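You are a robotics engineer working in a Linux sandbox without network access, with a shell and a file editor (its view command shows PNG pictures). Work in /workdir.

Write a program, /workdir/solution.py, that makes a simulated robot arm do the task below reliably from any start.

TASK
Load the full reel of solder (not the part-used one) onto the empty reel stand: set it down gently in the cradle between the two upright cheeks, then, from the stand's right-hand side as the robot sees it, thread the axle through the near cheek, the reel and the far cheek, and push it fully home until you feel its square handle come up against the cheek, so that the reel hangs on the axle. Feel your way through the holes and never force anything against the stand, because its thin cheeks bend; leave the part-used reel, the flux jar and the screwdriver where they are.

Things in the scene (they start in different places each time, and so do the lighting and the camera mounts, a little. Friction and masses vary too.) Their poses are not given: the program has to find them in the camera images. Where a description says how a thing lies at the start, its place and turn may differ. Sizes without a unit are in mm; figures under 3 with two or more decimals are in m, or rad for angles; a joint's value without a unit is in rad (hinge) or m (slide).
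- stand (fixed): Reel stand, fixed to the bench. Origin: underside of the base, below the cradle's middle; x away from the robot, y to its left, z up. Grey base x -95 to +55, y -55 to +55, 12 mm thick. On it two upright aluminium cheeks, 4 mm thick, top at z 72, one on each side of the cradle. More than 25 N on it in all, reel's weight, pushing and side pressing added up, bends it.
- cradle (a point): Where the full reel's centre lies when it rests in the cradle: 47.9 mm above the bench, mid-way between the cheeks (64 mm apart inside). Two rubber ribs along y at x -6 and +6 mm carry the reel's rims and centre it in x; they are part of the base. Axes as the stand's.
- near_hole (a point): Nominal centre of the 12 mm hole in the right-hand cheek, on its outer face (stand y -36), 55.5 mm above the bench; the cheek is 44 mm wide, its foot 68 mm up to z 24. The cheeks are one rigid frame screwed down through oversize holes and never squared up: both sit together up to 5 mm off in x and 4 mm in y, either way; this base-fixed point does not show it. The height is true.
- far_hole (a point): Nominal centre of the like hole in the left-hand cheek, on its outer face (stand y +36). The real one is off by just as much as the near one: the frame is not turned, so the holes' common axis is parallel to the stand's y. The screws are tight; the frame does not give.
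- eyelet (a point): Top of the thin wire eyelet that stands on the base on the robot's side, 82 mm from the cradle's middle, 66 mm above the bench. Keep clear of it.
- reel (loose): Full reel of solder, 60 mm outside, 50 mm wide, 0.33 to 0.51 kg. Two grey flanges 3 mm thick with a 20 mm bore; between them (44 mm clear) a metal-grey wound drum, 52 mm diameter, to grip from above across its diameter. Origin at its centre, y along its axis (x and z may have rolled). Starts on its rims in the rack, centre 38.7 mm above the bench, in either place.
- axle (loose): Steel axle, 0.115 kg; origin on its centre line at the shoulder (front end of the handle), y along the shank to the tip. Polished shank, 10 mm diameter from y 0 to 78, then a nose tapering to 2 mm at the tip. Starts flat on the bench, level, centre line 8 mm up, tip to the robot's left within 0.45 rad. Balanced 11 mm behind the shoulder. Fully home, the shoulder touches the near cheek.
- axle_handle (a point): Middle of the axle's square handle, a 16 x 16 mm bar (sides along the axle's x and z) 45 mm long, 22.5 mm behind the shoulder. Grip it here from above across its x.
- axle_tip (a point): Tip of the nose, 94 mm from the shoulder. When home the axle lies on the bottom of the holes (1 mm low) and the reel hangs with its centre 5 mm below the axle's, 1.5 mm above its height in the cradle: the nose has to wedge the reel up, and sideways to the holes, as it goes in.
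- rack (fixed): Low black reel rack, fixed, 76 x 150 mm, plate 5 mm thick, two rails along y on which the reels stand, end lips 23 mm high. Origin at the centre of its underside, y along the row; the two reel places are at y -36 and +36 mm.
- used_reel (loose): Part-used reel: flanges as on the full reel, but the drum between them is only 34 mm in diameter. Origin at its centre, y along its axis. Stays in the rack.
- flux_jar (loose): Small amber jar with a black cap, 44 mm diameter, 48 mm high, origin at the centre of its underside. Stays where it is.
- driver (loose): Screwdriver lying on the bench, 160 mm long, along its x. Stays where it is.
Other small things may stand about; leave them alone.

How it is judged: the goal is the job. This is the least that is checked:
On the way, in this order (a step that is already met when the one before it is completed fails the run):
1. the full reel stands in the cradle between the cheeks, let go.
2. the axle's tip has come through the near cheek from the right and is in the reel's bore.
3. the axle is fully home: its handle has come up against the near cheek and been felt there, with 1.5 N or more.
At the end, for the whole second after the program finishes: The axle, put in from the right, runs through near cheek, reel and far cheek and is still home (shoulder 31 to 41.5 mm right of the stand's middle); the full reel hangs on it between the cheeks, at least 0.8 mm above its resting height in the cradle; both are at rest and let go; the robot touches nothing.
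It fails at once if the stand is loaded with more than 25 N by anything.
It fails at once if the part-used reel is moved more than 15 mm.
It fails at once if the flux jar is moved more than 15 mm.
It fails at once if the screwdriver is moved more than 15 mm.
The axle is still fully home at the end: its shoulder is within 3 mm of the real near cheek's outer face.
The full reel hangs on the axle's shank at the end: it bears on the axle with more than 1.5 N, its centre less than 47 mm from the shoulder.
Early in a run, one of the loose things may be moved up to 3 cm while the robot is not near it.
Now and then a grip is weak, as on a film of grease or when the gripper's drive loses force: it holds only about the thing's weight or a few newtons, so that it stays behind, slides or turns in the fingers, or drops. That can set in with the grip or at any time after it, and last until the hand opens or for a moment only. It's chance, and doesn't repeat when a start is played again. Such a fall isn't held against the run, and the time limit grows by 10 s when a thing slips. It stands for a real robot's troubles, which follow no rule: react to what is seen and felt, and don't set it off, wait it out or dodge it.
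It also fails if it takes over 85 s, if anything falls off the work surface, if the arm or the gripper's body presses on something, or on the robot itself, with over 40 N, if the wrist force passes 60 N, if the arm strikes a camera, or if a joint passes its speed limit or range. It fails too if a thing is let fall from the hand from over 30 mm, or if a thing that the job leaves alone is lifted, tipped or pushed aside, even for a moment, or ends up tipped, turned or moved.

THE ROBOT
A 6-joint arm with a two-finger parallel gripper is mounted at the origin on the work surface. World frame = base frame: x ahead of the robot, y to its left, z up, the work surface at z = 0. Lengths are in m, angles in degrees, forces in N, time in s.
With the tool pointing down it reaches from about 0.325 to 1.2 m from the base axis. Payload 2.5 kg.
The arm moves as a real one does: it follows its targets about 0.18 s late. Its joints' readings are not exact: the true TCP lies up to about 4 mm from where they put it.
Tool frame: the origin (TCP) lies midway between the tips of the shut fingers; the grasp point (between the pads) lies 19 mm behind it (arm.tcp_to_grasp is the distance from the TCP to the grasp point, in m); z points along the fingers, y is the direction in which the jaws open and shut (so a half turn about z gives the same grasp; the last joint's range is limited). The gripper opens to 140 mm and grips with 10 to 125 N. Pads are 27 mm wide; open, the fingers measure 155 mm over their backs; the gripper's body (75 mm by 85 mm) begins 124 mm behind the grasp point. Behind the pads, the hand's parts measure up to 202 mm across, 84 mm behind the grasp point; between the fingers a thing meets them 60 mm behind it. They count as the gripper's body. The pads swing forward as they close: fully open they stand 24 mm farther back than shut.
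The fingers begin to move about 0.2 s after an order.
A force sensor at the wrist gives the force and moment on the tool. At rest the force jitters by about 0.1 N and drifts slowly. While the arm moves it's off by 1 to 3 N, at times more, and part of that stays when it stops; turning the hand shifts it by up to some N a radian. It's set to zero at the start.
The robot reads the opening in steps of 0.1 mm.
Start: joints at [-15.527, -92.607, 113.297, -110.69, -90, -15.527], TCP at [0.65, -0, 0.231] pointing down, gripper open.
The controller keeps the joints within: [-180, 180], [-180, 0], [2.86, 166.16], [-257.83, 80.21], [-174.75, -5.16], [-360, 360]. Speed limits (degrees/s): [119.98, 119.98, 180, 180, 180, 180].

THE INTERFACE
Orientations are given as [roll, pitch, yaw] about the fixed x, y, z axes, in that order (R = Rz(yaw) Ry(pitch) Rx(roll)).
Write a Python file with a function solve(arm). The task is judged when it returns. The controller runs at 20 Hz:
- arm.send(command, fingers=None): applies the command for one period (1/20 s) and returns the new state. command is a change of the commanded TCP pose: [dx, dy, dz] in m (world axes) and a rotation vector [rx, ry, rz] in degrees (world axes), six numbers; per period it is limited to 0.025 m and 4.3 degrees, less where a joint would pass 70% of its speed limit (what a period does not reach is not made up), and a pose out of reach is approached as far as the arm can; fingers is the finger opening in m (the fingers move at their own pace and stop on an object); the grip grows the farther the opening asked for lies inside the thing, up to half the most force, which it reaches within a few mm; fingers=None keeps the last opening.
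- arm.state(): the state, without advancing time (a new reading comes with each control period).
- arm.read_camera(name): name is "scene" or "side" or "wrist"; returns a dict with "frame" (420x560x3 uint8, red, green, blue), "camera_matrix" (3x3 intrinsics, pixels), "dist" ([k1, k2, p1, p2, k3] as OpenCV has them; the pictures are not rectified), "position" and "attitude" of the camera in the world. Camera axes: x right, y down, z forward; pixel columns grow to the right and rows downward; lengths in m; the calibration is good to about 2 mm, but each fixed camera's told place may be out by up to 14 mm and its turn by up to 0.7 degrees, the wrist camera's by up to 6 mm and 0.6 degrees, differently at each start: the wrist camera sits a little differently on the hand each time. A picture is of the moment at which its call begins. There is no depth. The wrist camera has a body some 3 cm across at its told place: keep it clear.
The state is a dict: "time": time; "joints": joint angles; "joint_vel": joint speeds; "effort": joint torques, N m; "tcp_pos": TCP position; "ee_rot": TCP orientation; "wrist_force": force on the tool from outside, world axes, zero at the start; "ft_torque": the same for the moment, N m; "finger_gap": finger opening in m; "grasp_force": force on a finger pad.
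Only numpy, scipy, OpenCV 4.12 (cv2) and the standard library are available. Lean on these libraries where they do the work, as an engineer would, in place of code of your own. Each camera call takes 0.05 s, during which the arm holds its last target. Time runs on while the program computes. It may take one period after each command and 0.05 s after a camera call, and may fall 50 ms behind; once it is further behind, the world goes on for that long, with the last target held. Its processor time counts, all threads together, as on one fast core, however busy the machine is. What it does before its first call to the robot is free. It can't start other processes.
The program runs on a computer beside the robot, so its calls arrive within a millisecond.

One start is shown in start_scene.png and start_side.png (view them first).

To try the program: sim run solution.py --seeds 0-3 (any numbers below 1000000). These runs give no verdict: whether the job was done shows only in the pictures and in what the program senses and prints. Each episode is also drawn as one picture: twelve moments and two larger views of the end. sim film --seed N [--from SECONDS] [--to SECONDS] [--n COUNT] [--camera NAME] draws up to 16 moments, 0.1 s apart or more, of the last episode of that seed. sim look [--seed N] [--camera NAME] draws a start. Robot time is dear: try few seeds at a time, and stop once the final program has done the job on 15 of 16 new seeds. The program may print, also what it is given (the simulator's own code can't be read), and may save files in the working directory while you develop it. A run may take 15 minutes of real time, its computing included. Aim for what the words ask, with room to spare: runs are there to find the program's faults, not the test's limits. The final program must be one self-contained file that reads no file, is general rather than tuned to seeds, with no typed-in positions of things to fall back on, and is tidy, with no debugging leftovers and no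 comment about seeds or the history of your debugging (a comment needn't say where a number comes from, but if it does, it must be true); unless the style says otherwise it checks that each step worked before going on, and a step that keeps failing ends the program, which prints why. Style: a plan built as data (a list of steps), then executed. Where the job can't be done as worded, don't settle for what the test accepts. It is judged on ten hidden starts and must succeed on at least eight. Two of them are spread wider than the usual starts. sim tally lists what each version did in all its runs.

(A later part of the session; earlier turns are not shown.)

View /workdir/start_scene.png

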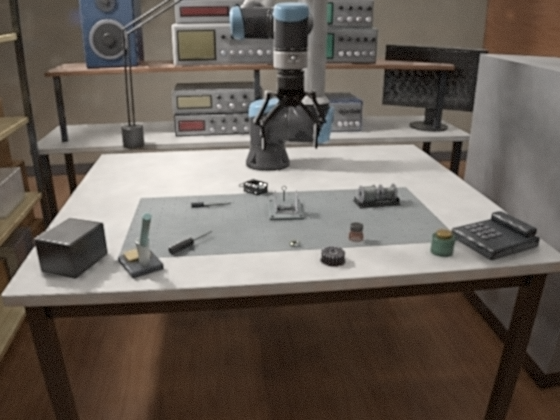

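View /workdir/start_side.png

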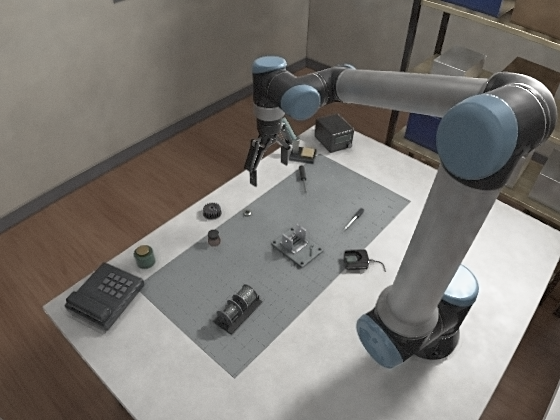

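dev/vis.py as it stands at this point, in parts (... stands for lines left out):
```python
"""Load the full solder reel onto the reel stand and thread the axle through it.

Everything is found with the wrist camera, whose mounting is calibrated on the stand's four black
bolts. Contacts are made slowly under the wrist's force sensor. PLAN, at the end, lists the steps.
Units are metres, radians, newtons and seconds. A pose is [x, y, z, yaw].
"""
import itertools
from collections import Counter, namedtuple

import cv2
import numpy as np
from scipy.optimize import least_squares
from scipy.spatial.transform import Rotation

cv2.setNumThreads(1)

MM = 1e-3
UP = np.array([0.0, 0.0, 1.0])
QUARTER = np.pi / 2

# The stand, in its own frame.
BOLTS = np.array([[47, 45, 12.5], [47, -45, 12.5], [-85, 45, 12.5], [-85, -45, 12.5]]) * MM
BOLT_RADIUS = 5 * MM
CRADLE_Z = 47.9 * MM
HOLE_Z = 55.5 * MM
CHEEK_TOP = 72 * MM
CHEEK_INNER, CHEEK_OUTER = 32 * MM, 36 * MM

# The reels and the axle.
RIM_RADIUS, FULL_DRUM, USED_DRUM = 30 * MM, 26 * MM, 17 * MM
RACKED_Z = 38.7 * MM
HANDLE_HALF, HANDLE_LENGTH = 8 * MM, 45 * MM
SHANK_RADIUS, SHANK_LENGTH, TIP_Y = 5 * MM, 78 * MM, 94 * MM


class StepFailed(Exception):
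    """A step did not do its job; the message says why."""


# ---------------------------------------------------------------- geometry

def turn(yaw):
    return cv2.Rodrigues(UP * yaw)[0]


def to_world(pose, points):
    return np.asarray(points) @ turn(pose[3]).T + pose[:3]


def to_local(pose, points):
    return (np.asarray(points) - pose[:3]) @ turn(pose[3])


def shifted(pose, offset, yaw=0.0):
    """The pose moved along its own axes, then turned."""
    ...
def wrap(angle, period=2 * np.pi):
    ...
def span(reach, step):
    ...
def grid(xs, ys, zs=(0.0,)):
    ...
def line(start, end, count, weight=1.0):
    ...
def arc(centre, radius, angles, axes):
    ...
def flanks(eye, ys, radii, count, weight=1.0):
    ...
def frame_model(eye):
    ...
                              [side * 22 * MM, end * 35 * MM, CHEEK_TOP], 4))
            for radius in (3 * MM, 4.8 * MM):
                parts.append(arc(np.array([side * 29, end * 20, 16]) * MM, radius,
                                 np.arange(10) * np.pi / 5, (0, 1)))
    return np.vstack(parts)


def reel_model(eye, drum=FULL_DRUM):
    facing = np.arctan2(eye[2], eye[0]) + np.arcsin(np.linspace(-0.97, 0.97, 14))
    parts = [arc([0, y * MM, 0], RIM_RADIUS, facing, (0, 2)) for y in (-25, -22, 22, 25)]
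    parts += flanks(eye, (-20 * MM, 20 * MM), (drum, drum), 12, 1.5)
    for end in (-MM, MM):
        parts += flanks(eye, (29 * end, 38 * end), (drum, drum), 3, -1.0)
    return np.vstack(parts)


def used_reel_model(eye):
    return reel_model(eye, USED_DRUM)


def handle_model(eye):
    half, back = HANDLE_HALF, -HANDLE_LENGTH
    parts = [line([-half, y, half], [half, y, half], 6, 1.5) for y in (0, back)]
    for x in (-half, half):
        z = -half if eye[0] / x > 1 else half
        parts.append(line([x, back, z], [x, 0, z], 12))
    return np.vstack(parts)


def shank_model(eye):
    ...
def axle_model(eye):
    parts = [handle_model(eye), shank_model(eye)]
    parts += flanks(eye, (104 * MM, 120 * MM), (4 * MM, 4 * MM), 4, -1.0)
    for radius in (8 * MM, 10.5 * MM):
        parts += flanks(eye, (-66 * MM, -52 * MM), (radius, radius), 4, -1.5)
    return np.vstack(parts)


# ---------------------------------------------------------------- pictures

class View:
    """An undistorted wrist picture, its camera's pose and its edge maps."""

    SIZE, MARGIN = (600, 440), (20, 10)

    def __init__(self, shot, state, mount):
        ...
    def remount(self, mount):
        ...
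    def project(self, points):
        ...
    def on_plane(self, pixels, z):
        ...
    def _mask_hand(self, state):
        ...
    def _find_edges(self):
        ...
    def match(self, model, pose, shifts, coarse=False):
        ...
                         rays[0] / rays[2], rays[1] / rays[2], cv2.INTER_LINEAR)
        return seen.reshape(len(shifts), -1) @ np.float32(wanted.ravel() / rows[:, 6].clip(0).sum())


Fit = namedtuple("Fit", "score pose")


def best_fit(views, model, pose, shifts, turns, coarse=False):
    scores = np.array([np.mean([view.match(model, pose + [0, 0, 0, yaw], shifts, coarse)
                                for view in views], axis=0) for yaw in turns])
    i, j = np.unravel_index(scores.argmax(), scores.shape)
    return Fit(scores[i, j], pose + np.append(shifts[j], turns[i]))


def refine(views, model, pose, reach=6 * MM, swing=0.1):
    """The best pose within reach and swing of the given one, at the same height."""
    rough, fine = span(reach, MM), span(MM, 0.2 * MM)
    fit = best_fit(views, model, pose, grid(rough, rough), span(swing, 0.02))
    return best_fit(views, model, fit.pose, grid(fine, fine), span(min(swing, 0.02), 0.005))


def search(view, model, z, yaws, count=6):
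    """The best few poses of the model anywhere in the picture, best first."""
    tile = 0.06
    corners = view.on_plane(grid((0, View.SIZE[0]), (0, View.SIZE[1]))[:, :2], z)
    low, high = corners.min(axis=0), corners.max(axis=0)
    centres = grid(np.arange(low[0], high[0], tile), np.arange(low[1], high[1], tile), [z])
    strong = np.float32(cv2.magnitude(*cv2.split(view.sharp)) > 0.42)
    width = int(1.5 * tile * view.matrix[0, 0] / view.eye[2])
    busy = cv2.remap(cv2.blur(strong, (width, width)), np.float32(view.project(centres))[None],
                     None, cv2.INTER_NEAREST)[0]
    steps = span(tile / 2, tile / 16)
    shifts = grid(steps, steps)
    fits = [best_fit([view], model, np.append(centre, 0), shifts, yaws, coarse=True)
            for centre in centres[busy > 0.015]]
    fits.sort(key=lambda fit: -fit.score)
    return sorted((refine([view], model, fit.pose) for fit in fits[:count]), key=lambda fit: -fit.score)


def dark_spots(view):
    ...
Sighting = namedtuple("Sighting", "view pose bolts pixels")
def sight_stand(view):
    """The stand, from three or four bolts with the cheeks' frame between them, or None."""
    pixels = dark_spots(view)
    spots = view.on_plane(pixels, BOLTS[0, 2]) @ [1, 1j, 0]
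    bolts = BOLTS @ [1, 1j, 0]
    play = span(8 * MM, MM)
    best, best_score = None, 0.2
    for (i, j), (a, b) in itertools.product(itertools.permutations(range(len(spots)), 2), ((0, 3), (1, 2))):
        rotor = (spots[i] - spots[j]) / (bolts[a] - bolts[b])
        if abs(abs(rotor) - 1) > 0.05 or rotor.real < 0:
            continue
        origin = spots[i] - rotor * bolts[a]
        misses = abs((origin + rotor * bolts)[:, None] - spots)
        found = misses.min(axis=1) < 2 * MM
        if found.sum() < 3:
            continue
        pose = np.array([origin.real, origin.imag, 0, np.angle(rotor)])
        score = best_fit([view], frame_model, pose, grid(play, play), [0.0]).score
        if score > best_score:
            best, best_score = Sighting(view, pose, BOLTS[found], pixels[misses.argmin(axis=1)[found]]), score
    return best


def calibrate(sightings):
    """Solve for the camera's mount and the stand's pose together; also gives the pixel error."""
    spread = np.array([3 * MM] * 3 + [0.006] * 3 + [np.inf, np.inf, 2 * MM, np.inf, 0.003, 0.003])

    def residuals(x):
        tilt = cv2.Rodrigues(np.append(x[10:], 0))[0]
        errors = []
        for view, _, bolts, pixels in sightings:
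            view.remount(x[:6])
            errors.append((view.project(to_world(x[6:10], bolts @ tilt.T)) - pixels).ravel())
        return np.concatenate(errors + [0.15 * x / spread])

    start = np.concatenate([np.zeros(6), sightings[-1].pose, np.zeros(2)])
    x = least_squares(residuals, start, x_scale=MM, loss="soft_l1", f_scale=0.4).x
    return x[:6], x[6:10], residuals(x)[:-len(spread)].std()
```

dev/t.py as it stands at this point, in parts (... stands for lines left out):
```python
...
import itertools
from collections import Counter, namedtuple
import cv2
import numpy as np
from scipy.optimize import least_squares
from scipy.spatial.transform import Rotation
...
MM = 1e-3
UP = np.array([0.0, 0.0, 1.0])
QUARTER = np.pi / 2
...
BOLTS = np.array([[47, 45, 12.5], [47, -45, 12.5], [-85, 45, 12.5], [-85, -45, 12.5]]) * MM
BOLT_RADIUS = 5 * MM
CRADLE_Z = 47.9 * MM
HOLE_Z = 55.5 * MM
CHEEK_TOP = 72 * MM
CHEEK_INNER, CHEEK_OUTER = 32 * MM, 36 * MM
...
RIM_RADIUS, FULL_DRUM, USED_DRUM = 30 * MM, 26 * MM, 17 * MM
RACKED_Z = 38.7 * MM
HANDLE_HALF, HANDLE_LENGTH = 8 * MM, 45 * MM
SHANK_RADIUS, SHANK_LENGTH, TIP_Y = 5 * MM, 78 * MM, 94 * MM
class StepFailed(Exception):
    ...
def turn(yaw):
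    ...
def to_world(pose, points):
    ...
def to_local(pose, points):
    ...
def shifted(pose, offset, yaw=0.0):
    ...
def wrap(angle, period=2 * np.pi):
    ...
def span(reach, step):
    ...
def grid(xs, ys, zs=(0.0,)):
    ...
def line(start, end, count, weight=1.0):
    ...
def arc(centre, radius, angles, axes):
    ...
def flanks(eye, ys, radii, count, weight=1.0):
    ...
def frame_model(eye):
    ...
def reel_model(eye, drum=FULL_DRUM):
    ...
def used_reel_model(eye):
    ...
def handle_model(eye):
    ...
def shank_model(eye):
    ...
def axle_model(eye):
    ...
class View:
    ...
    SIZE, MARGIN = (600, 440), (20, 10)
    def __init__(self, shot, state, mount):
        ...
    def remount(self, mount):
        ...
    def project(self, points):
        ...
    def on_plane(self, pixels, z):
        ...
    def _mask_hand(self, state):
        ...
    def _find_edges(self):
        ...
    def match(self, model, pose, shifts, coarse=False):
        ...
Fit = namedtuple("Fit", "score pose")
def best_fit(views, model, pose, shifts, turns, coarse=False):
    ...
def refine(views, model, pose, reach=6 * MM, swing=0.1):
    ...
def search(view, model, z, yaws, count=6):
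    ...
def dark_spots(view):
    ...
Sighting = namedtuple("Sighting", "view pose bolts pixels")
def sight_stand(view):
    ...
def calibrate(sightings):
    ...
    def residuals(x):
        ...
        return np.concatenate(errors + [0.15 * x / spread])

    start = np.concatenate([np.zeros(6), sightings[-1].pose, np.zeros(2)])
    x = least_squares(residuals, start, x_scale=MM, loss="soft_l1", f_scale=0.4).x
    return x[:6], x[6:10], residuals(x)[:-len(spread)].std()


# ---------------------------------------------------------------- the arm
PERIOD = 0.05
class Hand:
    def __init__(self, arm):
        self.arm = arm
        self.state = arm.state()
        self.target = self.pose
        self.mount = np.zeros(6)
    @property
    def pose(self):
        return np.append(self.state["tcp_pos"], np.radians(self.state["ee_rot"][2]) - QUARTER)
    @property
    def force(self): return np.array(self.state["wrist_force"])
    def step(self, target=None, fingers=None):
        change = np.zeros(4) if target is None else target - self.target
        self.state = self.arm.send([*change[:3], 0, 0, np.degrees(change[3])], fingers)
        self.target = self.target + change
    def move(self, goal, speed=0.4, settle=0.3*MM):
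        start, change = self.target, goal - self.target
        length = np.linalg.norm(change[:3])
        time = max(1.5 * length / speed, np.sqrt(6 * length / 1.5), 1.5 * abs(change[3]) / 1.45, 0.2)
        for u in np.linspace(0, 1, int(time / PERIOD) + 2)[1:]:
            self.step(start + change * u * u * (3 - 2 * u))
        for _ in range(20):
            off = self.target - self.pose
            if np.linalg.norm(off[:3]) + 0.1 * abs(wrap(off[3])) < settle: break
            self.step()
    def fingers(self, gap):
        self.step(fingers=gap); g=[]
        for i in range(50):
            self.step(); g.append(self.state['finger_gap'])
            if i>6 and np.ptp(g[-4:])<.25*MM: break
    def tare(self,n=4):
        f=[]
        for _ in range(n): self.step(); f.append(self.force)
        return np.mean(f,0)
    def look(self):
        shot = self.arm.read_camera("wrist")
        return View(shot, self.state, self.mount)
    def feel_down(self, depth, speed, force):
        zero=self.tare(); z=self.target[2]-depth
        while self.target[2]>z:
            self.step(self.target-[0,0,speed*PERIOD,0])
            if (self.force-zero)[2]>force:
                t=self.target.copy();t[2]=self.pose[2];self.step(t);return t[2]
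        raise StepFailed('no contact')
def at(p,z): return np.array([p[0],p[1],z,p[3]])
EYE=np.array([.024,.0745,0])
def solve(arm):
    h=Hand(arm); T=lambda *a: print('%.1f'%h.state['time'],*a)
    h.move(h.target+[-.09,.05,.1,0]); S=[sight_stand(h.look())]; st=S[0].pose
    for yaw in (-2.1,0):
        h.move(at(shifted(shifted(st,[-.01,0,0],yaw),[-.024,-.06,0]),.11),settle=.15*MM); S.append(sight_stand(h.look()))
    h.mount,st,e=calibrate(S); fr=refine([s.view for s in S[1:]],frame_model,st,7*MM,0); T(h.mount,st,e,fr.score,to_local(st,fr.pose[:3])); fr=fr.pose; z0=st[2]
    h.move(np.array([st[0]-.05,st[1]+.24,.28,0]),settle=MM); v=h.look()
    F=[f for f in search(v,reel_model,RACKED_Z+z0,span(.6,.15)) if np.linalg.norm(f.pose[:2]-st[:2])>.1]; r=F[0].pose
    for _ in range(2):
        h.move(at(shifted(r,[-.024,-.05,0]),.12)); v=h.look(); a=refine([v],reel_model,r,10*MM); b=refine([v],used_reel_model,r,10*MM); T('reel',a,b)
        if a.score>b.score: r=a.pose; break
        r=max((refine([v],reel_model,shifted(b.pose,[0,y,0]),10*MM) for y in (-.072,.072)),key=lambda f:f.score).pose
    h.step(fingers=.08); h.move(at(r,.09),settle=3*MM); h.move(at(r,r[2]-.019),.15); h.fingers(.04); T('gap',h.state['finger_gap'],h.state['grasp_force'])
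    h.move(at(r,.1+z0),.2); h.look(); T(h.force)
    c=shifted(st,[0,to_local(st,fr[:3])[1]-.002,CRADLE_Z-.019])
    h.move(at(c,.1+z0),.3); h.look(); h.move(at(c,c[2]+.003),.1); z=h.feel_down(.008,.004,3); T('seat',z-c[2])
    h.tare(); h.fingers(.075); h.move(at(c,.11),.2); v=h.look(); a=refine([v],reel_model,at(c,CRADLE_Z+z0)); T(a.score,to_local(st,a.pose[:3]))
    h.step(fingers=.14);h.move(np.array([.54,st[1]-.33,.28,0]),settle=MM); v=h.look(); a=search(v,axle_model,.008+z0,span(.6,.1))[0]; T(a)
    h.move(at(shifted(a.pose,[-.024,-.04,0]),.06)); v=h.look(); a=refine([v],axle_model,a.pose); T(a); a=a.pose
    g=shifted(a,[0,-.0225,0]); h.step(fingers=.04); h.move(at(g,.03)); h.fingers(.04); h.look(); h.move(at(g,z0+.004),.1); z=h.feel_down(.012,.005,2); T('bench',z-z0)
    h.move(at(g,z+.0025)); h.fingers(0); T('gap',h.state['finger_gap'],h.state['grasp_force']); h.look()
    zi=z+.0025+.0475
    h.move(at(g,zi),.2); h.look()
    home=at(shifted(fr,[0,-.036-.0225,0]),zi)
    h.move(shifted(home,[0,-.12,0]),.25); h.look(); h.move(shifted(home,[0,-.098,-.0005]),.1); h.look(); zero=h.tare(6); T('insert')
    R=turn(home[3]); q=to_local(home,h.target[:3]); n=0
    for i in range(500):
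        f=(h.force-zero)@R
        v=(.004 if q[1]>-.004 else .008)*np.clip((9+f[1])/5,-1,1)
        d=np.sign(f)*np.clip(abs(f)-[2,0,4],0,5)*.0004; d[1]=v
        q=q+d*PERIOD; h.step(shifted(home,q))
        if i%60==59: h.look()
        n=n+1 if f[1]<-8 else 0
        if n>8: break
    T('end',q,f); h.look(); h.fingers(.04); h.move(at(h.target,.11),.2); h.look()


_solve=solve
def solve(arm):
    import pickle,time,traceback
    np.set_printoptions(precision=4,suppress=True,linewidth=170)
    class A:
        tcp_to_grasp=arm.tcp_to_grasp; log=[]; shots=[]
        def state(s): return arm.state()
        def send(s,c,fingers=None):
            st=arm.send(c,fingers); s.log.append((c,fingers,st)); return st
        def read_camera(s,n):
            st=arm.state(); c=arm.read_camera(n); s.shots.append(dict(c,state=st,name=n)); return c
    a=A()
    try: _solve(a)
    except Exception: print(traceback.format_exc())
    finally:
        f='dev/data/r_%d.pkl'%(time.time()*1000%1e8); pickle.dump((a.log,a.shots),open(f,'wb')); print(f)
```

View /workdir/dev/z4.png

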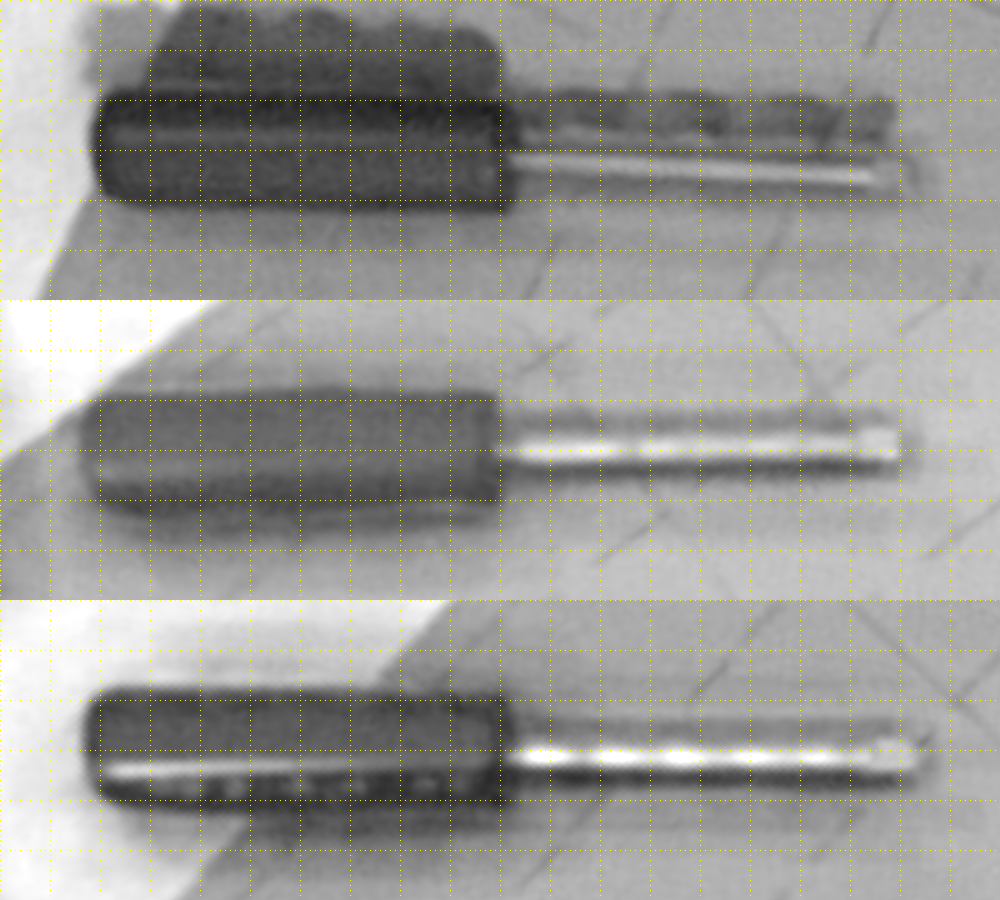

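```bash
cd /workdir/dev; python3 - <<'E'
s=open('vis.py').read()
def rep(a,b):
    global s
    assert s.count(a)==1,(a,s.count(a)); s=s.replace(a,b)
def between(a,b,new):
    global s
    i=s.index(a); j=s.index(b,i); s=s[:i]+new+s[j:]
rep("A pose is [x, y, z, yaw].","A pose is [x, y, z, yaw, pitch], the pitch being\nabout the thing's own x axis, so that it raises the y axis.")
rep("import Counter, namedtuple","import Counter, deque, namedtuple\nfrom functools import partial")
rep("UP = np.array([0.0, 0.0, 1.0])\nQUARTER = np.pi / 2\n","PERIOD = 0.05\n")
rep("78 * MM, 94 * MM\n",'''78 * MM, 94 * MM
AXLE_WEIGHT = 1.13

# The hand. Its frame is that of the thing it holds: the jaws close along x, the camera is on +y.
TOOL_IN_HAND = Rotation.from_euler("xyz", [180, 0, 90], degrees=True)
CAMERA_IN_HAND = np.array([24, 74.5, 224.5]) * MM
SENSOR_IN_HAND = np.array([0, 0, 340]) * MM
WIDE_OPEN, REEL_OPENING, AXLE_OPENING = 140 * MM, 76 * MM, 40 * MM
TIP_SETBACK = 1 * MM        # of the fingertips behind the TCP at AXLE_OPENING
FIRM_GRIP = 30.0

TRAVEL_Z = 0.11             # the fingertips clear everything on the mat
SURVEY_Z = 0.28
SELF_SUPPORTING = 48 * MM   # threaded this deep, the axle stays in when it is let go
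MAX_PUSH = 9.0
MAX_FAILURES = 4
''')
between("def turn(yaw)","def wrap(",'''def axes_of(pose):
    return cv2.Rodrigues(np.array([0.0, 0.0, pose[3]]))[0] @ cv2.Rodrigues(np.array([pose[4], 0.0, 0.0]))[0]


def to_world(pose, points):
    return np.asarray(points) @ axes_of(pose).T + pose[:3]


def to_local(pose, points):
    return (np.asarray(points) - pose[:3]) @ axes_of(pose)


def shifted(pose, offset=(0, 0, 0), yaw=0.0, pitch=0.0):
    """The pose moved along its own axes, then turned."""
    return np.append(to_world(pose, offset), pose[3:] + [yaw, pitch])


def at_height(pose, z):
    return np.array([pose[0], pose[1], z, pose[3], pose[4]])


def apart(a, b):
    return np.linalg.norm(a[:2] - b[:2])


def beyond(value, band):
    return value - np.clip(value, -band, band)


''')
rep("def reel_model(",'''def ribs_model(eye):
    return np.vstack([line(np.array([x, -15, 18]) * MM, np.array([x, 15, 18]) * MM, 8)
                      for x in (-8, -4, 4, 8)])


def reel_model(''')
between("def handle_model","# ---------------------------------------------------------------- pictures",'''def shoulder_model(eye):
    return line([-4 * MM, 0, HANDLE_HALF - MM], [3 * MM, 0, HANDLE_HALF - MM], 8)


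def handle_model(eye, shank=0.0):
    """The handle's outline, with the given length of bare shank."""
    half, back = HANDLE_HALF, -HANDLE_LENGTH
    parts = []
    for y, face_seen in ((0, eye[1] > 0), (back, eye[1] < back)):
        for z in (half, -half if face_seen else half):
            parts.append(line([-half, y, z], [half, y, z], 6, 0.8))
    for x in (-half, half):
        for z in (half, -half if eye[0] / x > 1 else half):
            parts.append(line([x, back, z], [x, 0, z], 8, 0.8))
    if shank > 8 * MM:
        parts += flanks(eye, (2 * MM, shank), (SHANK_RADIUS, SHANK_RADIUS), int(shank / (4.3 * MM)))
    return np.vstack(parts)


def nose_model(eye):
    return np.vstack(flanks(eye, (SHANK_LENGTH, TIP_Y), (SHANK_RADIUS, MM), 7))


def axle_model(eye):
    parts = [handle_model(eye, SHANK_LENGTH), nose_model(eye)]
    parts += flanks(eye, (104 * MM, 120 * MM), (4 * MM, 4 * MM), 4, -1.0)
    for radius in (8 * MM, 11 * MM):
        parts += flanks(eye, (-66 * MM, -52 * MM), (radius, radius), 4, -1.5)
    return np.vstack(parts)


def screwdriver_model(eye):
    parts = flanks(eye, (-76 * MM, 0), (11 * MM, 11 * MM), 18)
    parts += flanks(eye, (2 * MM, 80 * MM), (3 * MM, 3 * MM), 18)
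    parts += [line([-8 * MM, y, 0], [8 * MM, y, 0], 6) for y in (0, -80 * MM)]
    return np.vstack(parts)


''')
between("def best_fit","def search(",'''def best(fits):
    return max(fits, key=lambda fit: fit.score)


def best_fit(views, model, pose, offsets, turns=(0.0,), coarse=False):
    """The best of the poses got by moving the pose along its own axes and turning it."""
    shifts = offsets @ axes_of(pose).T
    scores = np.array([np.mean([view.match(model, shifted(pose, yaw=yaw), shifts, coarse)
                                for view in views], axis=0) for yaw in turns])
    i, j = np.unravel_index(scores.argmax(), scores.shape)
    return Fit(scores[i, j], shifted(pose, offsets[j], turns[i]))


def refine(views, model, pose, reach=6 * MM, swing=0.1):
    """The best pose within reach and swing of the given one, at the same height."""
    rough, fine = span(reach, MM), span(MM, 0.2 * MM)
    fit = best_fit(views, model, pose, grid(rough, rough), span(swing, 0.02))
    return best_fit(views, model, fit.pose, grid(fine, fine), span(min(swing, 0.02), 0.005))


def fit_near(view, model, pose, across, along, turns):
    offsets = grid(span(across, 2 * MM), span(along, 2 * MM))
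    return refine([view], model, best_fit([view], model, pose, offsets, turns, coarse=True).pose, 4 * MM, 0.06)


''')
rep("np.append(centre, 0)","np.append(centre, [0, 0])")
rep("np.angle(rotor)])","np.angle(rotor), 0])")
rep("best, best_score = None, 0.2","sighting, best_score = None, 0.2")
rep("            best, best_score = Sighting(view, pose, BOLTS[found], pixels[misses.argmin(axis=1)[found]]), score\n    return best",
"            sighting = Sighting(view, pose, BOLTS[found], pixels[misses.argmin(axis=1)[found]])\n            best_score = score\n    return sighting")
rep("grid(play, play), [0.0])","grid(play, play))")
between("    def residuals(x)","        errors = []",'''    def residuals(x):
        axes = Rotation.from_euler("ZXY", x[9:]).as_matrix()
''')
rep("to_world(x[6:10], bolts @ tilt.T)","bolts @ axes.T + x[6:9]")
rep("sightings[-1].pose, np.zeros(2)]","sightings[-1].pose, [0]]")
rep("x[:6], x[6:10], res","x[:6], np.append(x[6:10], 0), res")
s+='''

# ---------------------------------------------------------------- the arm

class Hand:
    """Moves, grips, feels and looks."""

    def __init__(self, arm):
        self.arm = arm
        self.state = arm.state()
        self.target = self.pose
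        self.mount = np.zeros(6)

    @property
    def pose(self):
        axes = Rotation.from_euler("xyz", self.state["ee_rot"], degrees=True) * TOOL_IN_HAND.inv()
        return np.append(self.state["tcp_pos"], axes.as_euler("ZXY")[:2])

    @property
    def wrench(self):
        return np.append(self.state["wrist_force"], self.state["ft_torque"])

    @property
    def grips_firmly(self):
        return self.state["grasp_force"] > FIRM_GRIP

    def holds(self, width):
        """Whether the pads, which give by a few millimetres, are shut on a thing of this width."""
        return -6 * MM < self.state["finger_gap"] - width < 2 * MM

    def step(self, target=None, fingers=None):
        target = self.target if target is None else target
        spin = Rotation.from_matrix(axes_of(target) @ axes_of(self.target).T).as_rotvec(degrees=True)
        self.state = self.arm.send(np.append(target[:3] - self.target[:3], spin), fingers)
        self.target = target

    def halt(self):
        self.step(np.append(self.pose[:3], self.target[3:]))

    def move(self, goal, speed=0.45, within=0.4 * MM, bump=14.0):
        """A smooth straight move, abandoned if the wrist force changes by more than bump."""
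        start, change, before = self.target, goal - self.target, self.wrench[:3]
        length, angle = np.linalg.norm(change[:3]), np.linalg.norm(change[3:])
        count = int(max(1.5 * length / speed, np.sqrt(4 * length), 1.05 * angle) / PERIOD) + 2
        for i in range(1, count + 25):
            part = min(i / count, 1)
            self.step(start + change * part * part * (3 - 2 * part))
            if np.linalg.norm(self.wrench[:3] - before) > bump:
                self.halt()
                raise StepFailed("the hand ran into something")
            lag = self.target - self.pose
            if i >= count and np.linalg.norm(lag[:3]) + 0.1 * abs(wrap(lag[3])) < within:
                return
        if np.linalg.norm(lag[:3]) > 5 * MM:
            self.target = self.pose
            raise StepFailed("the arm cannot reach its goal")

    def set_fingers(self, opening):
        """Order an opening and wait until the fingers stand still."""
        gaps = []
        while len(gaps) < 7 or (np.ptp(gaps[-3:]) > 0.25 * MM and len(gaps) < 40):
            self.step(fingers=opening)
            gaps.append(self.state["finger_gap"])

    def mean_wrench(self, count=4):
        readings = []
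        for _ in range(count):
            self.step()
            readings.append(self.wrench)
        return np.mean(readings, axis=0)

    def feel_down(self, depth, force, speed=4 * MM):
        """Sink until something bears the hand up with this force; False if nothing does."""
        free, floor = self.mean_wrench()[2], self.target[2] - depth
        while self.target[2] > floor:
            self.step(at_height(self.target, self.target[2] - speed * PERIOD))
            if self.wrench[2] - free > force:
                self.step(at_height(self.target, self.pose[2]))
                return True
        return False

    def rise(self, z=TRAVEL_Z):
        if self.target[2] < z:
            self.move(at_height(self.target, z), 0.25, within=8 * MM, bump=25.0)

    def look(self):
        self.state = self.arm.state()
        return View(self.arm.read_camera("wrist"), self.state, self.mount)

    def look_down_on(self, place, z=TRAVEL_Z, within=0.5 * MM):
        """A picture with the camera straight above a place, the hand turned to the place's yaw."""
        goal = shifted(np.append(place[:4], 0), -CAMERA_IN_HAND)
        self.move(at_height(goal, z), within=within)
        return self.look()


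class Threader:
    """Slides the held axle through the holes, giving way to whatever it feels from the side.

    The axle is placed by where its centre line crosses the near cheek's outer face, by its lean
    (yaw and pitch) about that point and by the depth of its tip beyond it.
    """

    FAR_CHEEK = CHEEK_OUTER + CHEEK_INNER
    HOME_TOLERANCE = 2.5 * MM

    def __init__(self, hand, hole, grip, free_wrench):
        self.hand, self.hole, self.grip, self.free_wrench = hand, hole, grip.copy(), free_wrench
        self.lean = wrap(hand.target[3:] - hole[3:])
        shoulder, tip = to_local(hole, to_world(hand.target, [grip, grip + [0, TIP_Y, 0]]))
        inside = tip[1] / (tip[1] - shoulder[1])
        self.crossing = tip + inside * (shoulder - tip)
        self.depth = inside * TIP_Y
        self.force, self.moment, self.push = np.zeros(3), np.zeros(3), 0.0
        self.progress = deque(maxlen=8)
        self.shoulder_score = self._find_shoulder(hand.look(), span(MM, 0.25 * MM)).score

    @property
    def reached(self):
        """The depth that the lagging arm has really reached."""
        return self.depth + to_local(self.hand.target, self.hand.pose[:3])[1]

    def stalled(self, limit):
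        full = len(self.progress) == self.progress.maxlen
        return full and self.progress[-1] - self.progress[0] < 0.15 * MM and abs(self.push) > limit - 2

    def slide(self, speed, limit):
        """One period of travel, forward or back, slowing to a stop as the push nears the limit."""
        self._feel()
        effort = self.push * np.sign(speed)
        if effort > limit + 1.5:
            self.depth += 0.5 * (self.reached + np.sign(speed) * 0.5 * MM - self.depth)
        self.depth += PERIOD * speed * np.clip((limit - effort) / 4, -0.5, 1)
        self.crossing += PERIOD * 0.8 * MM * beyond(self.force, 0.8).clip(-5, 5) * [1, 0, 1]
        if self.depth > self.FAR_CHEEK + 3 * MM:
            self.lean += PERIOD * 0.1 * beyond(self.moment[[2, 0]], np.array([0.06, 0.2])).clip(-0.3, 0.3)
        pivot = shifted(self.hole, self.crossing, *self.lean)
        self.hand.step(shifted(pivot, [0, self.depth - TIP_Y, 0] - self.grip))
        self.progress.append(self.reached * np.sign(speed))

    def _feel(self):
        force, moment = (self.hand.wrench - self.free_wrench).reshape(2, 3) @ axes_of(self.hole)
        moment += np.cross(to_local(self.hole, to_world(self.hand.pose, SENSOR_IN_HAND)), force)
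        self.push = -force[1]
        self.force += 0.5 * (force - self.force)
        self.moment += 0.3 * (moment - self.moment)

    def steer(self, shift=(0, 0, 0), lean=(0, 0)):
        """Shift the crossing point and change the lean, gradually and without advancing."""
        count = int(max(np.linalg.norm(shift) / (8 * MM), np.linalg.norm(lean) / 0.12) / PERIOD) + 1
        for _ in range(count):
            self.crossing += np.divide(shift, count)
            self.lean += np.divide(lean, count)
            self.slide(0.0, MAX_PUSH)
        self.progress.clear()

    def withdraw(self, depth):
        self.progress.clear()
        while self.depth > depth and not self.stalled(MAX_PUSH):
            self.slide(-20 * MM, MAX_PUSH)
        self.progress.clear()

    def _find_shoulder(self, view, offsets):
        return best_fit([view], shoulder_model, shifted(self.hand.pose, self.grip), grid([0.0], offsets))

    def slippage(self):
        """How far the handle has slid back in the fingers since the last look."""
        view = self.hand.look()
        if self._find_shoulder(view, span(MM, 0.25 * MM)).score > 0.6 * self.shoulder_score:
            return 0.0
        fit = self._find_shoulder(view, np.arange(-6, 0.1, 0.25) * MM)
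        slid = self.grip[1] - to_local(self.hand.pose, fit.pose[:3])[1]
        self.grip[1] -= slid
        self.depth -= slid
        return slid


# ---------------------------------------------------------------- the job

Kind = namedtuple("Kind", "name model lookalike confusion heights yaw_step symmetry view_y min_score")
REEL = Kind("full reel", reel_model, used_reel_model, 8 * MM, (RACKED_Z, RIM_RADIUS, CRADLE_Z),
            0.15, np.pi, 10 * MM, 0.3)
AXLE = Kind("axle", axle_model, screwdriver_model, 60 * MM, (HANDLE_HALF,),
            0.1, 2 * np.pi, 22 * MM, 0.24)


class Job:
    """The steps of the plan, and what they learn. Each step checks its own result."""

    def __init__(self, arm):
        self.hand = Hand(arm)
        self.sighting = self.stand = self.frame = None
        self.reel = self.axle = None
        self.picked_from = {}       # by kind: the hand's pose where it can be put down again
        self.lost_at = {}           # by kind: where it last left the hand
        self.carrying = None
        self.grip = None            # the carried thing's origin in the hand's frame
        self.free_wrench = None
        self.nose_in_hand = None
        self.reel_seated = self.axle_in_hole = False

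    @property
    def hole(self):
        return shifted(self.frame, [0, -CHEEK_OUTER, HOLE_Z])

    # The stand

    def find_stand(self):
        self.hand.step(fingers=WIDE_OPEN)
        for x, y in ((0.64, 0.03), (0.64, 0.22), (0.78, 0.1), (0.74, -0.15), (0.55, -0.1)):
            self.sighting = sight_stand(self.hand.look_down_on([x, y, 0, -np.pi / 2], 0.33))
            if self.sighting:
                return
        raise StepFailed("the stand is nowhere to be seen")

    def measure_stand(self):
        """Calibrate the camera on the bolts, then see where the cheeks really stand."""
        sightings = [self.sighting]
        for yaw, aside in ((-2.1, -0.08), (0.0, 0.0)):
            place = shifted(shifted(self.sighting.pose, [-0.01, 0, 0], yaw), [aside, 0.02, 0])
            sightings.append(sight_stand(self.hand.look_down_on(place, within=0.2 * MM)))
        if not all(sightings):
            raise StepFailed("the stand's bolts do not show from close by")
        mount, stand, error = calibrate(sightings)
        fit = refine([sighting.view for sighting in sightings[1:]], frame_model, stand, 7 * MM, 0)
        if error > 0.6 or fit.score < 0.25:
            raise StepFailed("the views of the stand do not agree")
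        self.hand.mount, self.stand, self.frame = mount, stand, fit.pose

    # Finding a loose thing

    def _find(self, kind, first_spots):
        """Survey the bench, beginning where the thing is likeliest, and confirm it from close by."""
        fallen = kind in self.lost_at
        yaws = span(kind.symmetry / 2 if fallen else 0.7, kind.yaw_step)
        spots = [self.lost_at[kind][:2] + [0, 0.04]] if fallen else []
        spots += first_spots + [(x, y) for y in (0.42, 0.2, -0.02, -0.24, -0.42) for x in (0.6,)]
        self.hand.step(fingers=WIDE_OPEN)
        for x, y in spots:
            view = self.hand.look_down_on([x, y, 0, 0], SURVEY_Z, within=2 * MM)
            tried = []
            for fit in search(view, kind.model, self.stand[2] + kind.heights[0], yaws):
                if all(apart(fit.pose, pose) > 0.03 for pose in tried) and self._is(kind, view, fit):
                    tried.append(fit.pose)
                    pose = self._inspect(kind, fit.pose, fallen)
                    if pose is not None:
                        return pose
        raise StepFailed(f"the {kind.name} is nowhere to be seen")

    def _is(self, kind, view, fit):
        """Whether the fit is good, is not just the stand, and beats that of the thing's lookalike."""
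        if fit.score < kind.min_score or apart(fit.pose, self.stand) < 0.045:
            return False
        turns = np.add.outer([0, np.pi], span(0.1, 0.05)).ravel()
        return fit.score > fit_near(view, kind.lookalike, fit.pose, 10 * MM, kind.confusion, turns).score

    def _inspect(self, kind, pose, fallen):
        """The thing's pose from straight above, once it lies still, or None if it is not the thing."""
        for attempt in range(6):
            pose = np.array([*pose[:3], wrap(pose[3], kind.symmetry), 0])
            view = self.hand.look_down_on(shifted(pose, [0, kind.view_y, 0]))
            fit = best(fit_near(view, kind.model, at_height(pose, self.stand[2] + z), 0.034, 0.034, span(0.2, 0.05))
                       for z in (kind.heights if fallen else kind.heights[:1]))
            if not self._is(kind, view, fit):
                return None
            if apart(fit.pose, pose) < (2 * MM if attempt else 8 * MM):
                return fit.pose
            pose = fit.pose
        return None

    # The reel

    def find_reel(self):
        if REEL in self.lost_at and apart(self.lost_at[REEL], self.stand) < 0.08 and self._see_reel_in_cradle():
            return
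        self.reel = self._find(REEL, [(self.stand[0] - 0.03, self.stand[1] + 0.3)])

    def _see_reel_in_cradle(self):
        view = self.hand.look_down_on(shifted(self.stand, [0, REEL.view_y, 0]), within=2 * MM)
        ribs = best_fit([view], ribs_model, self.stand, grid(span(MM, 0.5 * MM), [0.0]))
        fit = best_fit([view], reel_model, shifted(self.stand, [0, 0, CRADLE_Z]),
                       grid(span(2 * MM, 0.5 * MM), span(11 * MM, 0.5 * MM)), span(0.04, 0.02))
        self.reel_seated = fit.score > 0.25 and ribs.score < 0.4
        if self.reel_seated:
            self.reel = fit.pose
        return self.reel_seated

    def pick_reel(self):
        hand = self.hand
        self.grip = np.array([0, 0, hand.arm.tcp_to_grasp + 2 * MM])
        goal = shifted(self.reel, -self.grip)
        hand.step(fingers=REEL_OPENING)
        hand.move(at_height(goal, self.reel[2] + 50 * MM), within=3 * MM)
        hand.move(goal, 0.15, within=MM, bump=8.0)
        hand.set_fingers(2 * FULL_DRUM - 10 * MM)
        self.carrying, self.picked_from[REEL] = REEL, goal
        if not hand.holds(2 * FULL_DRUM):
            raise StepFailed("the fingers did not close on a full drum")
        hand.move(shifted(goal, [0, 0, 10 * MM]), 0.04, within=2 * MM, bump=25.0)
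        self._check_reel_held(3 * MM)
        if not hand.grips_firmly:
            raise StepFailed("the grip on the reel is weak")
        clear_z = self.stand[2] + CHEEK_TOP + RIM_RADIUS + 18 * MM
        hand.move(at_height(goal, clear_z - self.grip[2]), 0.15, within=5 * MM)
        self._check_reel_held(4 * MM)

    def _check_reel_held(self, max_slide):
        """Measure where the reel sits in the fingers."""
        hand = self.hand
        if not hand.holds(2 * FULL_DRUM):
            raise StepFailed("the reel slipped out of the fingers")
        view = hand.look()
        fit = best_fit([view], reel_model, shifted(hand.pose, [0, 0, self.grip[2]]),
                       grid(span(MM, MM), span(9 * MM, 0.5 * MM), np.arange(-22, 10) * MM))
        if fit.score < 0.2:
            raise StepFailed("the reel does not sit square in the fingers")
        slid = self.grip[2] - (fit.pose[2] - hand.pose[2])
        self.grip = to_local(hand.pose, fit.pose[:3]) * [0, 1, 1]
        if slid > max_slide and REEL not in self.lost_at:
            raise StepFailed("the reel is sliding in the fingers")

    def seat_reel(self):
        """Set the reel down a little towards the near cheek, where the axle's nose is still thin."""
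        hand = self.hand
        seat = shifted(self.stand, [0, to_local(self.stand, self.frame[:3])[1] - 2 * MM, CRADLE_Z])
        hand.move(at_height(shifted(seat, -self.grip), hand.target[2]), 0.3, within=MM)
        for height in (22 * MM, 3.5 * MM):
            self._check_reel_held(np.inf)
            hand.move(shifted(seat, [0, 0, height] - self.grip), 0.09, within=height / 8, bump=8.0)
        if not hand.feel_down(9 * MM, 2.5):
            raise StepFailed("the cradle was not felt under the reel")
        self._let_go()
        if not self._see_reel_in_cradle():
            raise StepFailed("the reel is not in the cradle")

    # The axle

    def find_axle(self):
        self.axle_in_hole = False
        if AXLE in self.lost_at and apart(self.lost_at[AXLE], self.hole) < TIP_Y:
            views = [self.hand.look_down_on(shifted(self.hole, [x, -0.03, 0]), within=MM) for x in (0.07, -0.05)]
            fit = self._fit_axle_in_hole(views)
            self.axle_in_hole = fit.score > AXLE.min_score
        self.axle = fit.pose if self.axle_in_hole else self._find(AXLE, [(0.56, -0.24), (0.56, -0.4)])

    def _fit_axle_in_hole(self, views):
        """The axle's pose, if it passes through the near hole, at any depth and lean."""
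        def fit(bare, yaw, pitch, coarse):
            pose = shifted(shifted(self.hole, [0, 0, -0.7 * MM], yaw, pitch), [0, -bare, 0])
            return best_fit(views, partial(handle_model, shank=bare - 10 * MM), pose,
                            grid([0.0], span(10 * MM, 0.5 * MM)), coarse=coarse)

        rough = best(fit(bare, yaw, pitch, True) for bare in np.arange(8, 80, 20) * MM
                     for yaw in span(0.04 + 2 * bare, 0.03) for pitch in np.arange(-0.08, 6 * bare, 0.06))
        bare = np.linalg.norm(rough.pose[:3] - self.hole[:3])
        yaw, pitch = rough.pose[3:] - self.hole[3:]
        return best(fit(bare, yaw + a, pitch + b, False) for a in span(0.024, 0.006) for b in span(0.06, 0.012))

    def pick_axle(self):
        hand = self.hand
        grip = np.array([0, HANDLE_LENGTH / 2, HANDLE_HALF - 1.5 * MM])
        goal = shifted(self.axle, -grip)
        hand.step(fingers=AXLE_OPENING)
        hand.move(at_height(goal, TRAVEL_Z - 0.015), within=3 * MM)
        if self.axle_in_hole:
            hand.move(goal, 0.08, bump=6.0)
            self.free_wrench = hand.mean_wrench(6) - [0, 0, AXLE_WEIGHT, 0, 0, 0]
        else:
            hand.move(at_height(goal, self.stand[2] + 3.5 * MM), 0.15, bump=8.0)
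            if not hand.feel_down(10 * MM, 1.5):
                raise StepFailed("the bench was not felt beside the axle")
            self._correct_heights(hand.target[2] + TIP_SETBACK - self.stand[2])
            hand.move(shifted(self.axle, -grip))
            self.picked_from.setdefault(AXLE, hand.target)
        hand.set_fingers(0.0)
        self.carrying, self.grip = AXLE, to_local(hand.pose, self.axle[:3]) * [0, 1, 1]
        if not hand.holds(2 * HANDLE_HALF):
            raise StepFailed("the fingers did not close on the axle's handle")
        view = hand.look()
        fit = best_fit([view], shoulder_model, shifted(hand.pose, self.grip), grid([0.0], span(3 * MM, 0.2 * MM)))
        if not self.axle_in_hole or apart(self.axle, self.hole) > 12 * MM:
            self.grip = to_local(hand.pose, fit.pose[:3])
        self.nose_in_hand = self._see_nose(view)

    def _correct_heights(self, error):
        """Bring the camera's idea of height into line with what the fingers felt."""
        self.hand.mount[:3] += self.sighting.view.told_axes[2] * error
        for pose in (self.stand, self.frame, self.reel, self.axle):
            pose[2] += error

    def _see_nose(self, view):
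        fit = best_fit([view], nose_model, shifted(self.hand.pose, self.grip),
                       grid(span(2 * MM, 0.25 * MM), span(8 * MM, 0.25 * MM)))
        return Fit(fit.score, to_local(self.hand.pose, fit.pose[:3]))

    def present_axle(self):
        """Bring the tip up to the near hole."""
        hand = self.hand
        ends = to_local(self.stand, to_world(self.axle, [[0, -HANDLE_LENGTH, 0], [0, TIP_Y, 0]]))
        ready = shifted(self.hole, [0, -TIP_Y - 4 * MM, 0] - self.grip)
        z = ready[2] + 8 * MM if ends[:, 1].max() < -0.06 else TRAVEL_Z
        waypoints = [at_height(hand.target, z), at_height(shifted(ready, [0, -20 * MM, 0]), z)]
        if z == TRAVEL_Z:
            waypoints.append(shifted(ready, [0, -20 * MM, 0]))
        for goal in waypoints:
            hand.move(goal, 0.25, within=3 * MM)
            self._check_axle_held()
        hand.move(ready, 0.06, within=0.2 * MM, bump=5.0)
        self._check_axle_held()
        self.free_wrench = hand.mean_wrench(6)

    def _check_axle_held(self):
        if not self.hand.holds(2 * HANDLE_HALF):
            raise StepFailed("the axle slipped out of the fingers")
        if not self.hand.grips_firmly:
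            raise StepFailed("the grip on the axle is weak")
        nose = self._see_nose(self.hand.look())
        if apart(nose.pose, self.nose_in_hand.pose) > 5 * MM:
            raise StepFailed("the axle has turned in the fingers")

    def thread_axle(self):
        threader = Threader(self.hand, self.hole, self.grip, self.free_wrench)
        try:
            self._push_home(threader)
        except StepFailed:
            self.grip = threader.grip
            if threader.depth < SELF_SUPPORTING:
                threader.withdraw(-25 * MM)
            if threader.depth > 0:
                self._let_go()
            raise

    def _push_home(self, threader):
        """Thread the axle until its handle is felt against the near cheek."""
        bore = to_local(self.hole, self.reel[:3])
        flange = bore[1] - 25 * MM
        to_bore = bore * [1, 0, 1] / np.hypot(bore[0], bore[2])
        faces = np.array([0, flange, Threader.FAR_CHEEK])
        probes = iter(np.array([[0, 0, 3], [0, 0, -6], [3, 0, 3], [-6, 0, 0]]) * MM)
        detour = 0.0 if self.axle_in_hole else 1.6 * MM
        threader.steer(to_bore * detour, -threader.lean if threader.depth < Threader.FAR_CHEEK else (0, 0))
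        drag, slid = deque([0.0], maxlen=20), 0.0
        for tick in range(int(30 / PERIOD)):
            homing = threader.depth > TIP_Y - Threader.HOME_TOLERANCE
            if homing:
                speed, limit = 2.5 * MM, np.clip(np.median(drag) + 5, 7.5, 11)
            else:
                drag.append(threader.push)
                speed, limit = (4 * MM if abs(faces - threader.depth).min() < 2.5 * MM else 9 * MM), MAX_PUSH
            if threader.reached > flange + 2 * MM:
                threader.crossing -= to_bore * detour * 0.15
                detour *= 0.85
            threader.slide(speed, limit)

            if not self.hand.holds(2 * HANDLE_HALF):
                raise StepFailed("the axle slipped out of the fingers")
            if tick % 10 == 9 and threader.depth < TIP_Y - 10 * MM:
                slid += threader.slippage()
            can_regrip = threader.depth > SELF_SUPPORTING + 2 * MM
            if slid > (1.5 * MM if can_regrip else 7 * MM) or threader.reached > TIP_Y + Threader.HOME_TOLERANCE:
                raise StepFailed("the axle is sliding in the fingers")
            if can_regrip and not self.hand.grips_firmly:
                raise StepFailed("the grip on the axle is weak")
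            if not threader.stalled(limit):
                continue
            if threader.reached > TIP_Y - Threader.HOME_TOLERANCE:
                return
            misses = abs(faces - threader.reached)
            probe = next(probes, None)
            if probe is None or misses.min() > 5 * MM:
                raise StepFailed(f"the axle is blocked {threader.reached / MM:.0f} mm in")
            threader.withdraw(threader.reached - 2.5 * MM)
            if misses.argmin() == 0:
                threader.steer(shift=probe)
            elif misses.argmin() == 1:
                threader.steer(shift=to_bore * 1.2 * MM)
            else:
                threader.steer(lean=np.array([-probe[0], probe[2]]) / Threader.FAR_CHEEK)
        raise StepFailed("the axle does not go in")

    def release_axle(self):
        self._let_go()
        view = self.hand.look_down_on(shifted(self.hole, [0, -10 * MM, 0]), within=MM)
        fit = best_fit([view], handle_model, shifted(self.hole, [0, 0, -MM]),
                       grid(span(2.5 * MM, 0.5 * MM), np.arange(-20, 2, 0.25) * MM), span(0.03, 0.015))
        if fit.score < 0.2 or to_local(self.hole, fit.pose[:3])[1] < -2 * MM:
            raise StepFailed("the axle is not home after letting go")

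    # Letting go, and getting clear after a failure

    def _let_go(self):
        self.lost_at[self.carrying] = shifted(self.hand.pose, self.grip)
        self.hand.set_fingers(REEL_OPENING if self.carrying is REEL else AXLE_OPENING)
        self.carrying = None
        self.hand.rise()
        self.hand.step(fingers=WIDE_OPEN)

    def get_clear(self):
        """Put back whatever is still in the hand, open it and lift it clear."""
        hand = self.hand
        if self.carrying is None:
            return hand.rise()
        if hand.holds(2 * (FULL_DRUM if self.carrying is REEL else HANDLE_HALF)):
            place = self.picked_from[self.carrying]
            if apart(place, hand.target) > 2 * MM:
                hand.rise()
                hand.move(at_height(place, TRAVEL_Z), 0.25, within=2 * MM)
            hand.move(at_height(place, min(hand.target[2], place[2] + 22 * MM)), 0.1, within=2 * MM, bump=20.0)
            hand.feel_down(hand.target[2] - place[2], 2.5 if self.carrying is REEL else 8.0, speed=15 * MM)
        self._let_go()


# ---------------------------------------------------------------- the plan

# After a failure the plan resumes at the step retry_from. A step is skipped while the job's
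# attribute named by unless is true.
Step = namedtuple("Step", "name action retry_from unless", defaults=[None])

PLAN = [
    Step("find the stand", Job.find_stand, "find the stand"),
    Step("measure the stand", Job.measure_stand, "find the stand"),
    Step("find the full reel", Job.find_reel, "find the full reel"),
    Step("pick up the reel", Job.pick_reel, "find the full reel", unless="reel_seated"),
    Step("set the reel in the cradle", Job.seat_reel, "find the full reel", unless="reel_seated"),
    Step("find the axle", Job.find_axle, "find the axle"),
    Step("grip the axle", Job.pick_axle, "find the axle"),
    Step("bring the axle to the near hole", Job.present_axle, "find the axle", unless="axle_in_hole"),
    Step("thread the axle home", Job.thread_axle, "find the axle"),
    Step("let go of the axle", Job.release_axle, "find the axle"),
]


def execute(plan, job):
    names = [step.name for step in plan]
    failures = Counter()
    index = 0
    while index < len(plan):
        step = plan[index]
        try:
            if not (step.unless and getattr(job, step.unless)):
                step.action(job)
            index += 1
        except StepFailed as failure:
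            failures[step.name] += 1
            print(f"{job.hand.state['time']:.1f} s: could not {step.name}: {failure}")
            try:
                job.get_clear()
            except StepFailed as trouble:
                return print(f"Stopped: could not get clear: {trouble}")
            if failures[step.name] == MAX_FAILURES:
                return print(f"Stopped: failed {MAX_FAILURES} times to {step.name}")
            index = names.index(step.retry_from)
    print("Done: the full reel hangs on the axle, which is home")


def solve(arm):
    execute(PLAN, Job(arm))
'''
open('../solution.py','w').write(s)
E
cat > wrap.py <<'E'


import sys as _sys
_solve=solve
_J=[]
def _trace(cls,name,show):
    f=getattr(cls,name)
    def g(self,*a,**k):
        r=None
        try:
            r=f(self,*a,**k); return r
        finally:
            try: t=show(self,r,*a)
            except Exception as e: t=repr(e)
            if t is not None: print('   [%.1f] %s'%(self.hand.state['time'],name),t)
    setattr(cls,name,g)
_trace(Job,'measure_stand',lambda j,r:'%s off %s mount %s'%(j.stand[:4]*1e3,to_local(j.stand,j.frame[:3])[:2]*1e3,j.hand.mount*1e3))
_trace(Job,'_inspect',lambda j,r,*a:'%s'%(None if r is None else r[:4]*1e3))
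_trace(Job,'_check_reel_held',lambda j,r,*a:'%s'%(j.grip*1e3))
_trace(Job,'_see_reel_in_cradle',lambda j,r:'%s %s'%(r,to_local(j.stand,j.reel[:3])*1e3))
_trace(Job,'_correct_heights',lambda j,r,e:'%.2f'%(e*1e3))
_trace(Job,'pick_axle',lambda j,r:'%s'%(j.grip*1e3))
if hasattr(Job,'_see_nose'): _trace(Job,'_see_nose',lambda j,r,v:'%.2f %s'%(r.score,(r.pose-j.grip)*1e3))
_trace(Job,'_fit_axle_in_hole',lambda j,r,v:'%.2f %s %s'%(r.score,to_local(j.hole,r.pose[:3])*1e3,np.degrees(r.pose[3:]-j.hole[3:])))
_trace(Job,'_push_home',lambda j,r,t:'reached %.1f cross %s lean %s push %.1f maxF %s maxM %s'%(t.reached*1e3,t.crossing*1e3,np.degrees(t.lean),t.push,np.abs([x[2:5] for x in _J]).max(0),np.abs([x[5:8] for x in _J]).max(0)))
_trace(Threader,'slide',lambda t,r,*a:_J.append([t.hand.state['time'],t.reached*1e3,t.force[0],-t.push,t.force[2],*t.moment,*t.crossing[::2]*1e3,*np.degrees(t.lean)]))
_trace(Threader,'withdraw',lambda t,r,d:'to %.1f'%(d*1e3))
_trace(Threader,'slippage',lambda t,r:'%.1f at %.1f'%(r*1e3,t.depth*1e3) if r else None)
PLAN=[s._replace(action=getattr(Job,s.action.__name__)) for s in PLAN]
HOOK=None
def solve(arm):
    import pickle,time,traceback
    np.set_printoptions(precision=2,suppress=True,linewidth=170)
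    class A:
        tcp_to_grasp=arm.tcp_to_grasp; log=[]; shots=[]
        def state(s): return arm.state()
        def send(s,c,fingers=None):
            st=HOOK(arm,c,fingers) if HOOK else arm.send(c,fingers); s.log.append((c,fingers,st)); return st
        def read_camera(s,n):
            st=arm.state(); c=arm.read_camera(n); s.shots.append(dict(c,state=st,name=n,by=[_sys._getframe(i).f_code.co_name for i in (2,3)],job={k:np.copy(v) for k,v in vars(job).items() if isinstance(v,np.ndarray)},mount=job.hand.mount.copy())); return c
    a=A(); global job; job=Job(a); _J.clear()
    try: execute(PLAN,job)
    except Exception: print(traceback.format_exc())
    finally:
        f='dev/data/s_%d.pkl'%(time.time()*1000%1e8); pickle.dump((a.log,a.shots,_J),open(f,'wb')); print(f)
E
cd ..; cat solution.py dev/wrap.py > dev/t.py; sim run dev/t.py --seeds 0,1,5
```

```text
seed 0: ran (40.97 s, 2.07 s of it while the program computed)
  peaks (forces smoothed over 0.04 s; joint_speed as a share of its limit): {'wrist_N': 18.38, 'joint_speed': 0.5}
  printed:
       [5.6] measure_stand [ 560.73  -57.67    1.45 -236.8 ] off [3.2 3.2] mount [-2.97 -5.47  2.29 -3.7   9.46  2.03]
       [9.0] _inspect [507.64 302.94  40.15 265.  ]
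       [12.0] _check_reel_held [ 0.   0.  20.8]
    12.0 s: could not pick up the reel: the reel does not sit square in the fingers
       [17.5] _inspect [507.67 303.07  40.15 260.  ]
       [20.4] _check_reel_held [ 0.   0.  20.8]
    20.4 s: could not pick up the reel: the reel does not sit square in the fingers
       [25.9] _inspect [507.75 303.    40.15 260.  ]
       [28.9] _check_reel_held [ 0.   0.  20.8]
    28.9 s: could not pick up the reel: the reel does not sit square in the fingers
       [34.4] _inspect [507.62 302.88  40.15 260.  ]
       [37.3] _check_reel_held [ 0.   0.  20.8]
    37.3 s: could not pick up the reel: the reel does not sit square in the fingers
    Stopped: failed 4 times to pick up the reel
    dev/data/s_17139921.pkl
seed 1: ran (41.43 s, 2.33 s of it while the program computed)
  peaks (forces smoothed over 0.04 s; joint_speed as a share of its limit): {'wrist_N': 18.6, 'joint_speed': 0.49}
  printed:
       [5.8] measure_stand [571.44 157.31   1.06 229.07] off [-2.6 -0.6] mount [ 4.8  -3.58  1.68 -0.83  0.39  0.21]
       [9.1] _inspect [ 545.7   357.06   39.76 -280.  ]
       [12.1] _check_reel_held [ 0.   0.  20.8]
    12.1 s: could not pick up the reel: the reel does not sit square in the fingers
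       [17.7] _inspect [ 545.79  356.99   39.76 -280.  ]
       [20.6] _check_reel_held [ 0.   0.  20.8]
    20.6 s: could not pick up the reel: the reel does not sit square in the fingers
       [26.2] _inspect [ 545.92  357.14   39.76 -270.  ]
       [29.2] _check_reel_held [ 0.   0.  20.8]
    29.2 s: could not pick up the reel: the reel does not sit square in the fingers
       [34.8] _inspect [ 545.83  357.18   39.76 -280.  ]
       [37.8] _check_reel_held [ 0.   0.  20.8]
    37.8 s: could not pick up the reel: the reel does not sit square in the fingers
    Stopped: failed 4 times to pick up the reel
    dev/data/s_17141535.pkl
seed 5: ran (40.78 s, 1.78 s of it while the program computed)
  peaks (forces smoothed over 0.04 s; joint_speed as a share of its limit): {'wrist_N': 20.08, 'joint_speed': 0.5}
  printed:
       [5.8] measure_stand [ 525.9   116.51    0.29 -108.03] off [-4.8 -1.4] mount [-1.2   1.49  0.99 -7.34 -0.86 -2.1 ]
       [9.0] _inspect [441.99 374.39  38.99 295.  ]
       [12.0] _check_reel_held [ 0.   0.  20.8]
    12.0 s: could not pick up the reel: the reel does not sit square in the fingers
       [17.4] _inspect [441.72 374.53  38.99 280.  ]
       [20.4] _check_reel_held [ 0.   0.  20.8]
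    20.4 s: could not pick up the reel: the reel does not sit square in the fingers
       [25.8] _inspect [442.29 374.56  38.99 295.  ]
       [28.7] _check_reel_held [ 0.   0.  20.8]
    28.7 s: could not pick up the reel: the reel does not sit square in the fingers
       [34.2] _inspect [442.08 374.5   38.99 285.  ]
       [37.1] _check_reel_held [ 0.   0.  20.8]
    37.1 s: could not pick up the reel: the reel does not sit square in the fingers
    Stopped: failed 4 times to pick up the reel
    dev/data/s_17140270.pkl
seed 0 drawn, picture: /workdir/pics/film_11_0.png
seed 1 drawn, picture: /workdir/pics/film_11_1.png
seed 5 drawn, picture: /workdir/pics/film_11_5.png
3 run
```

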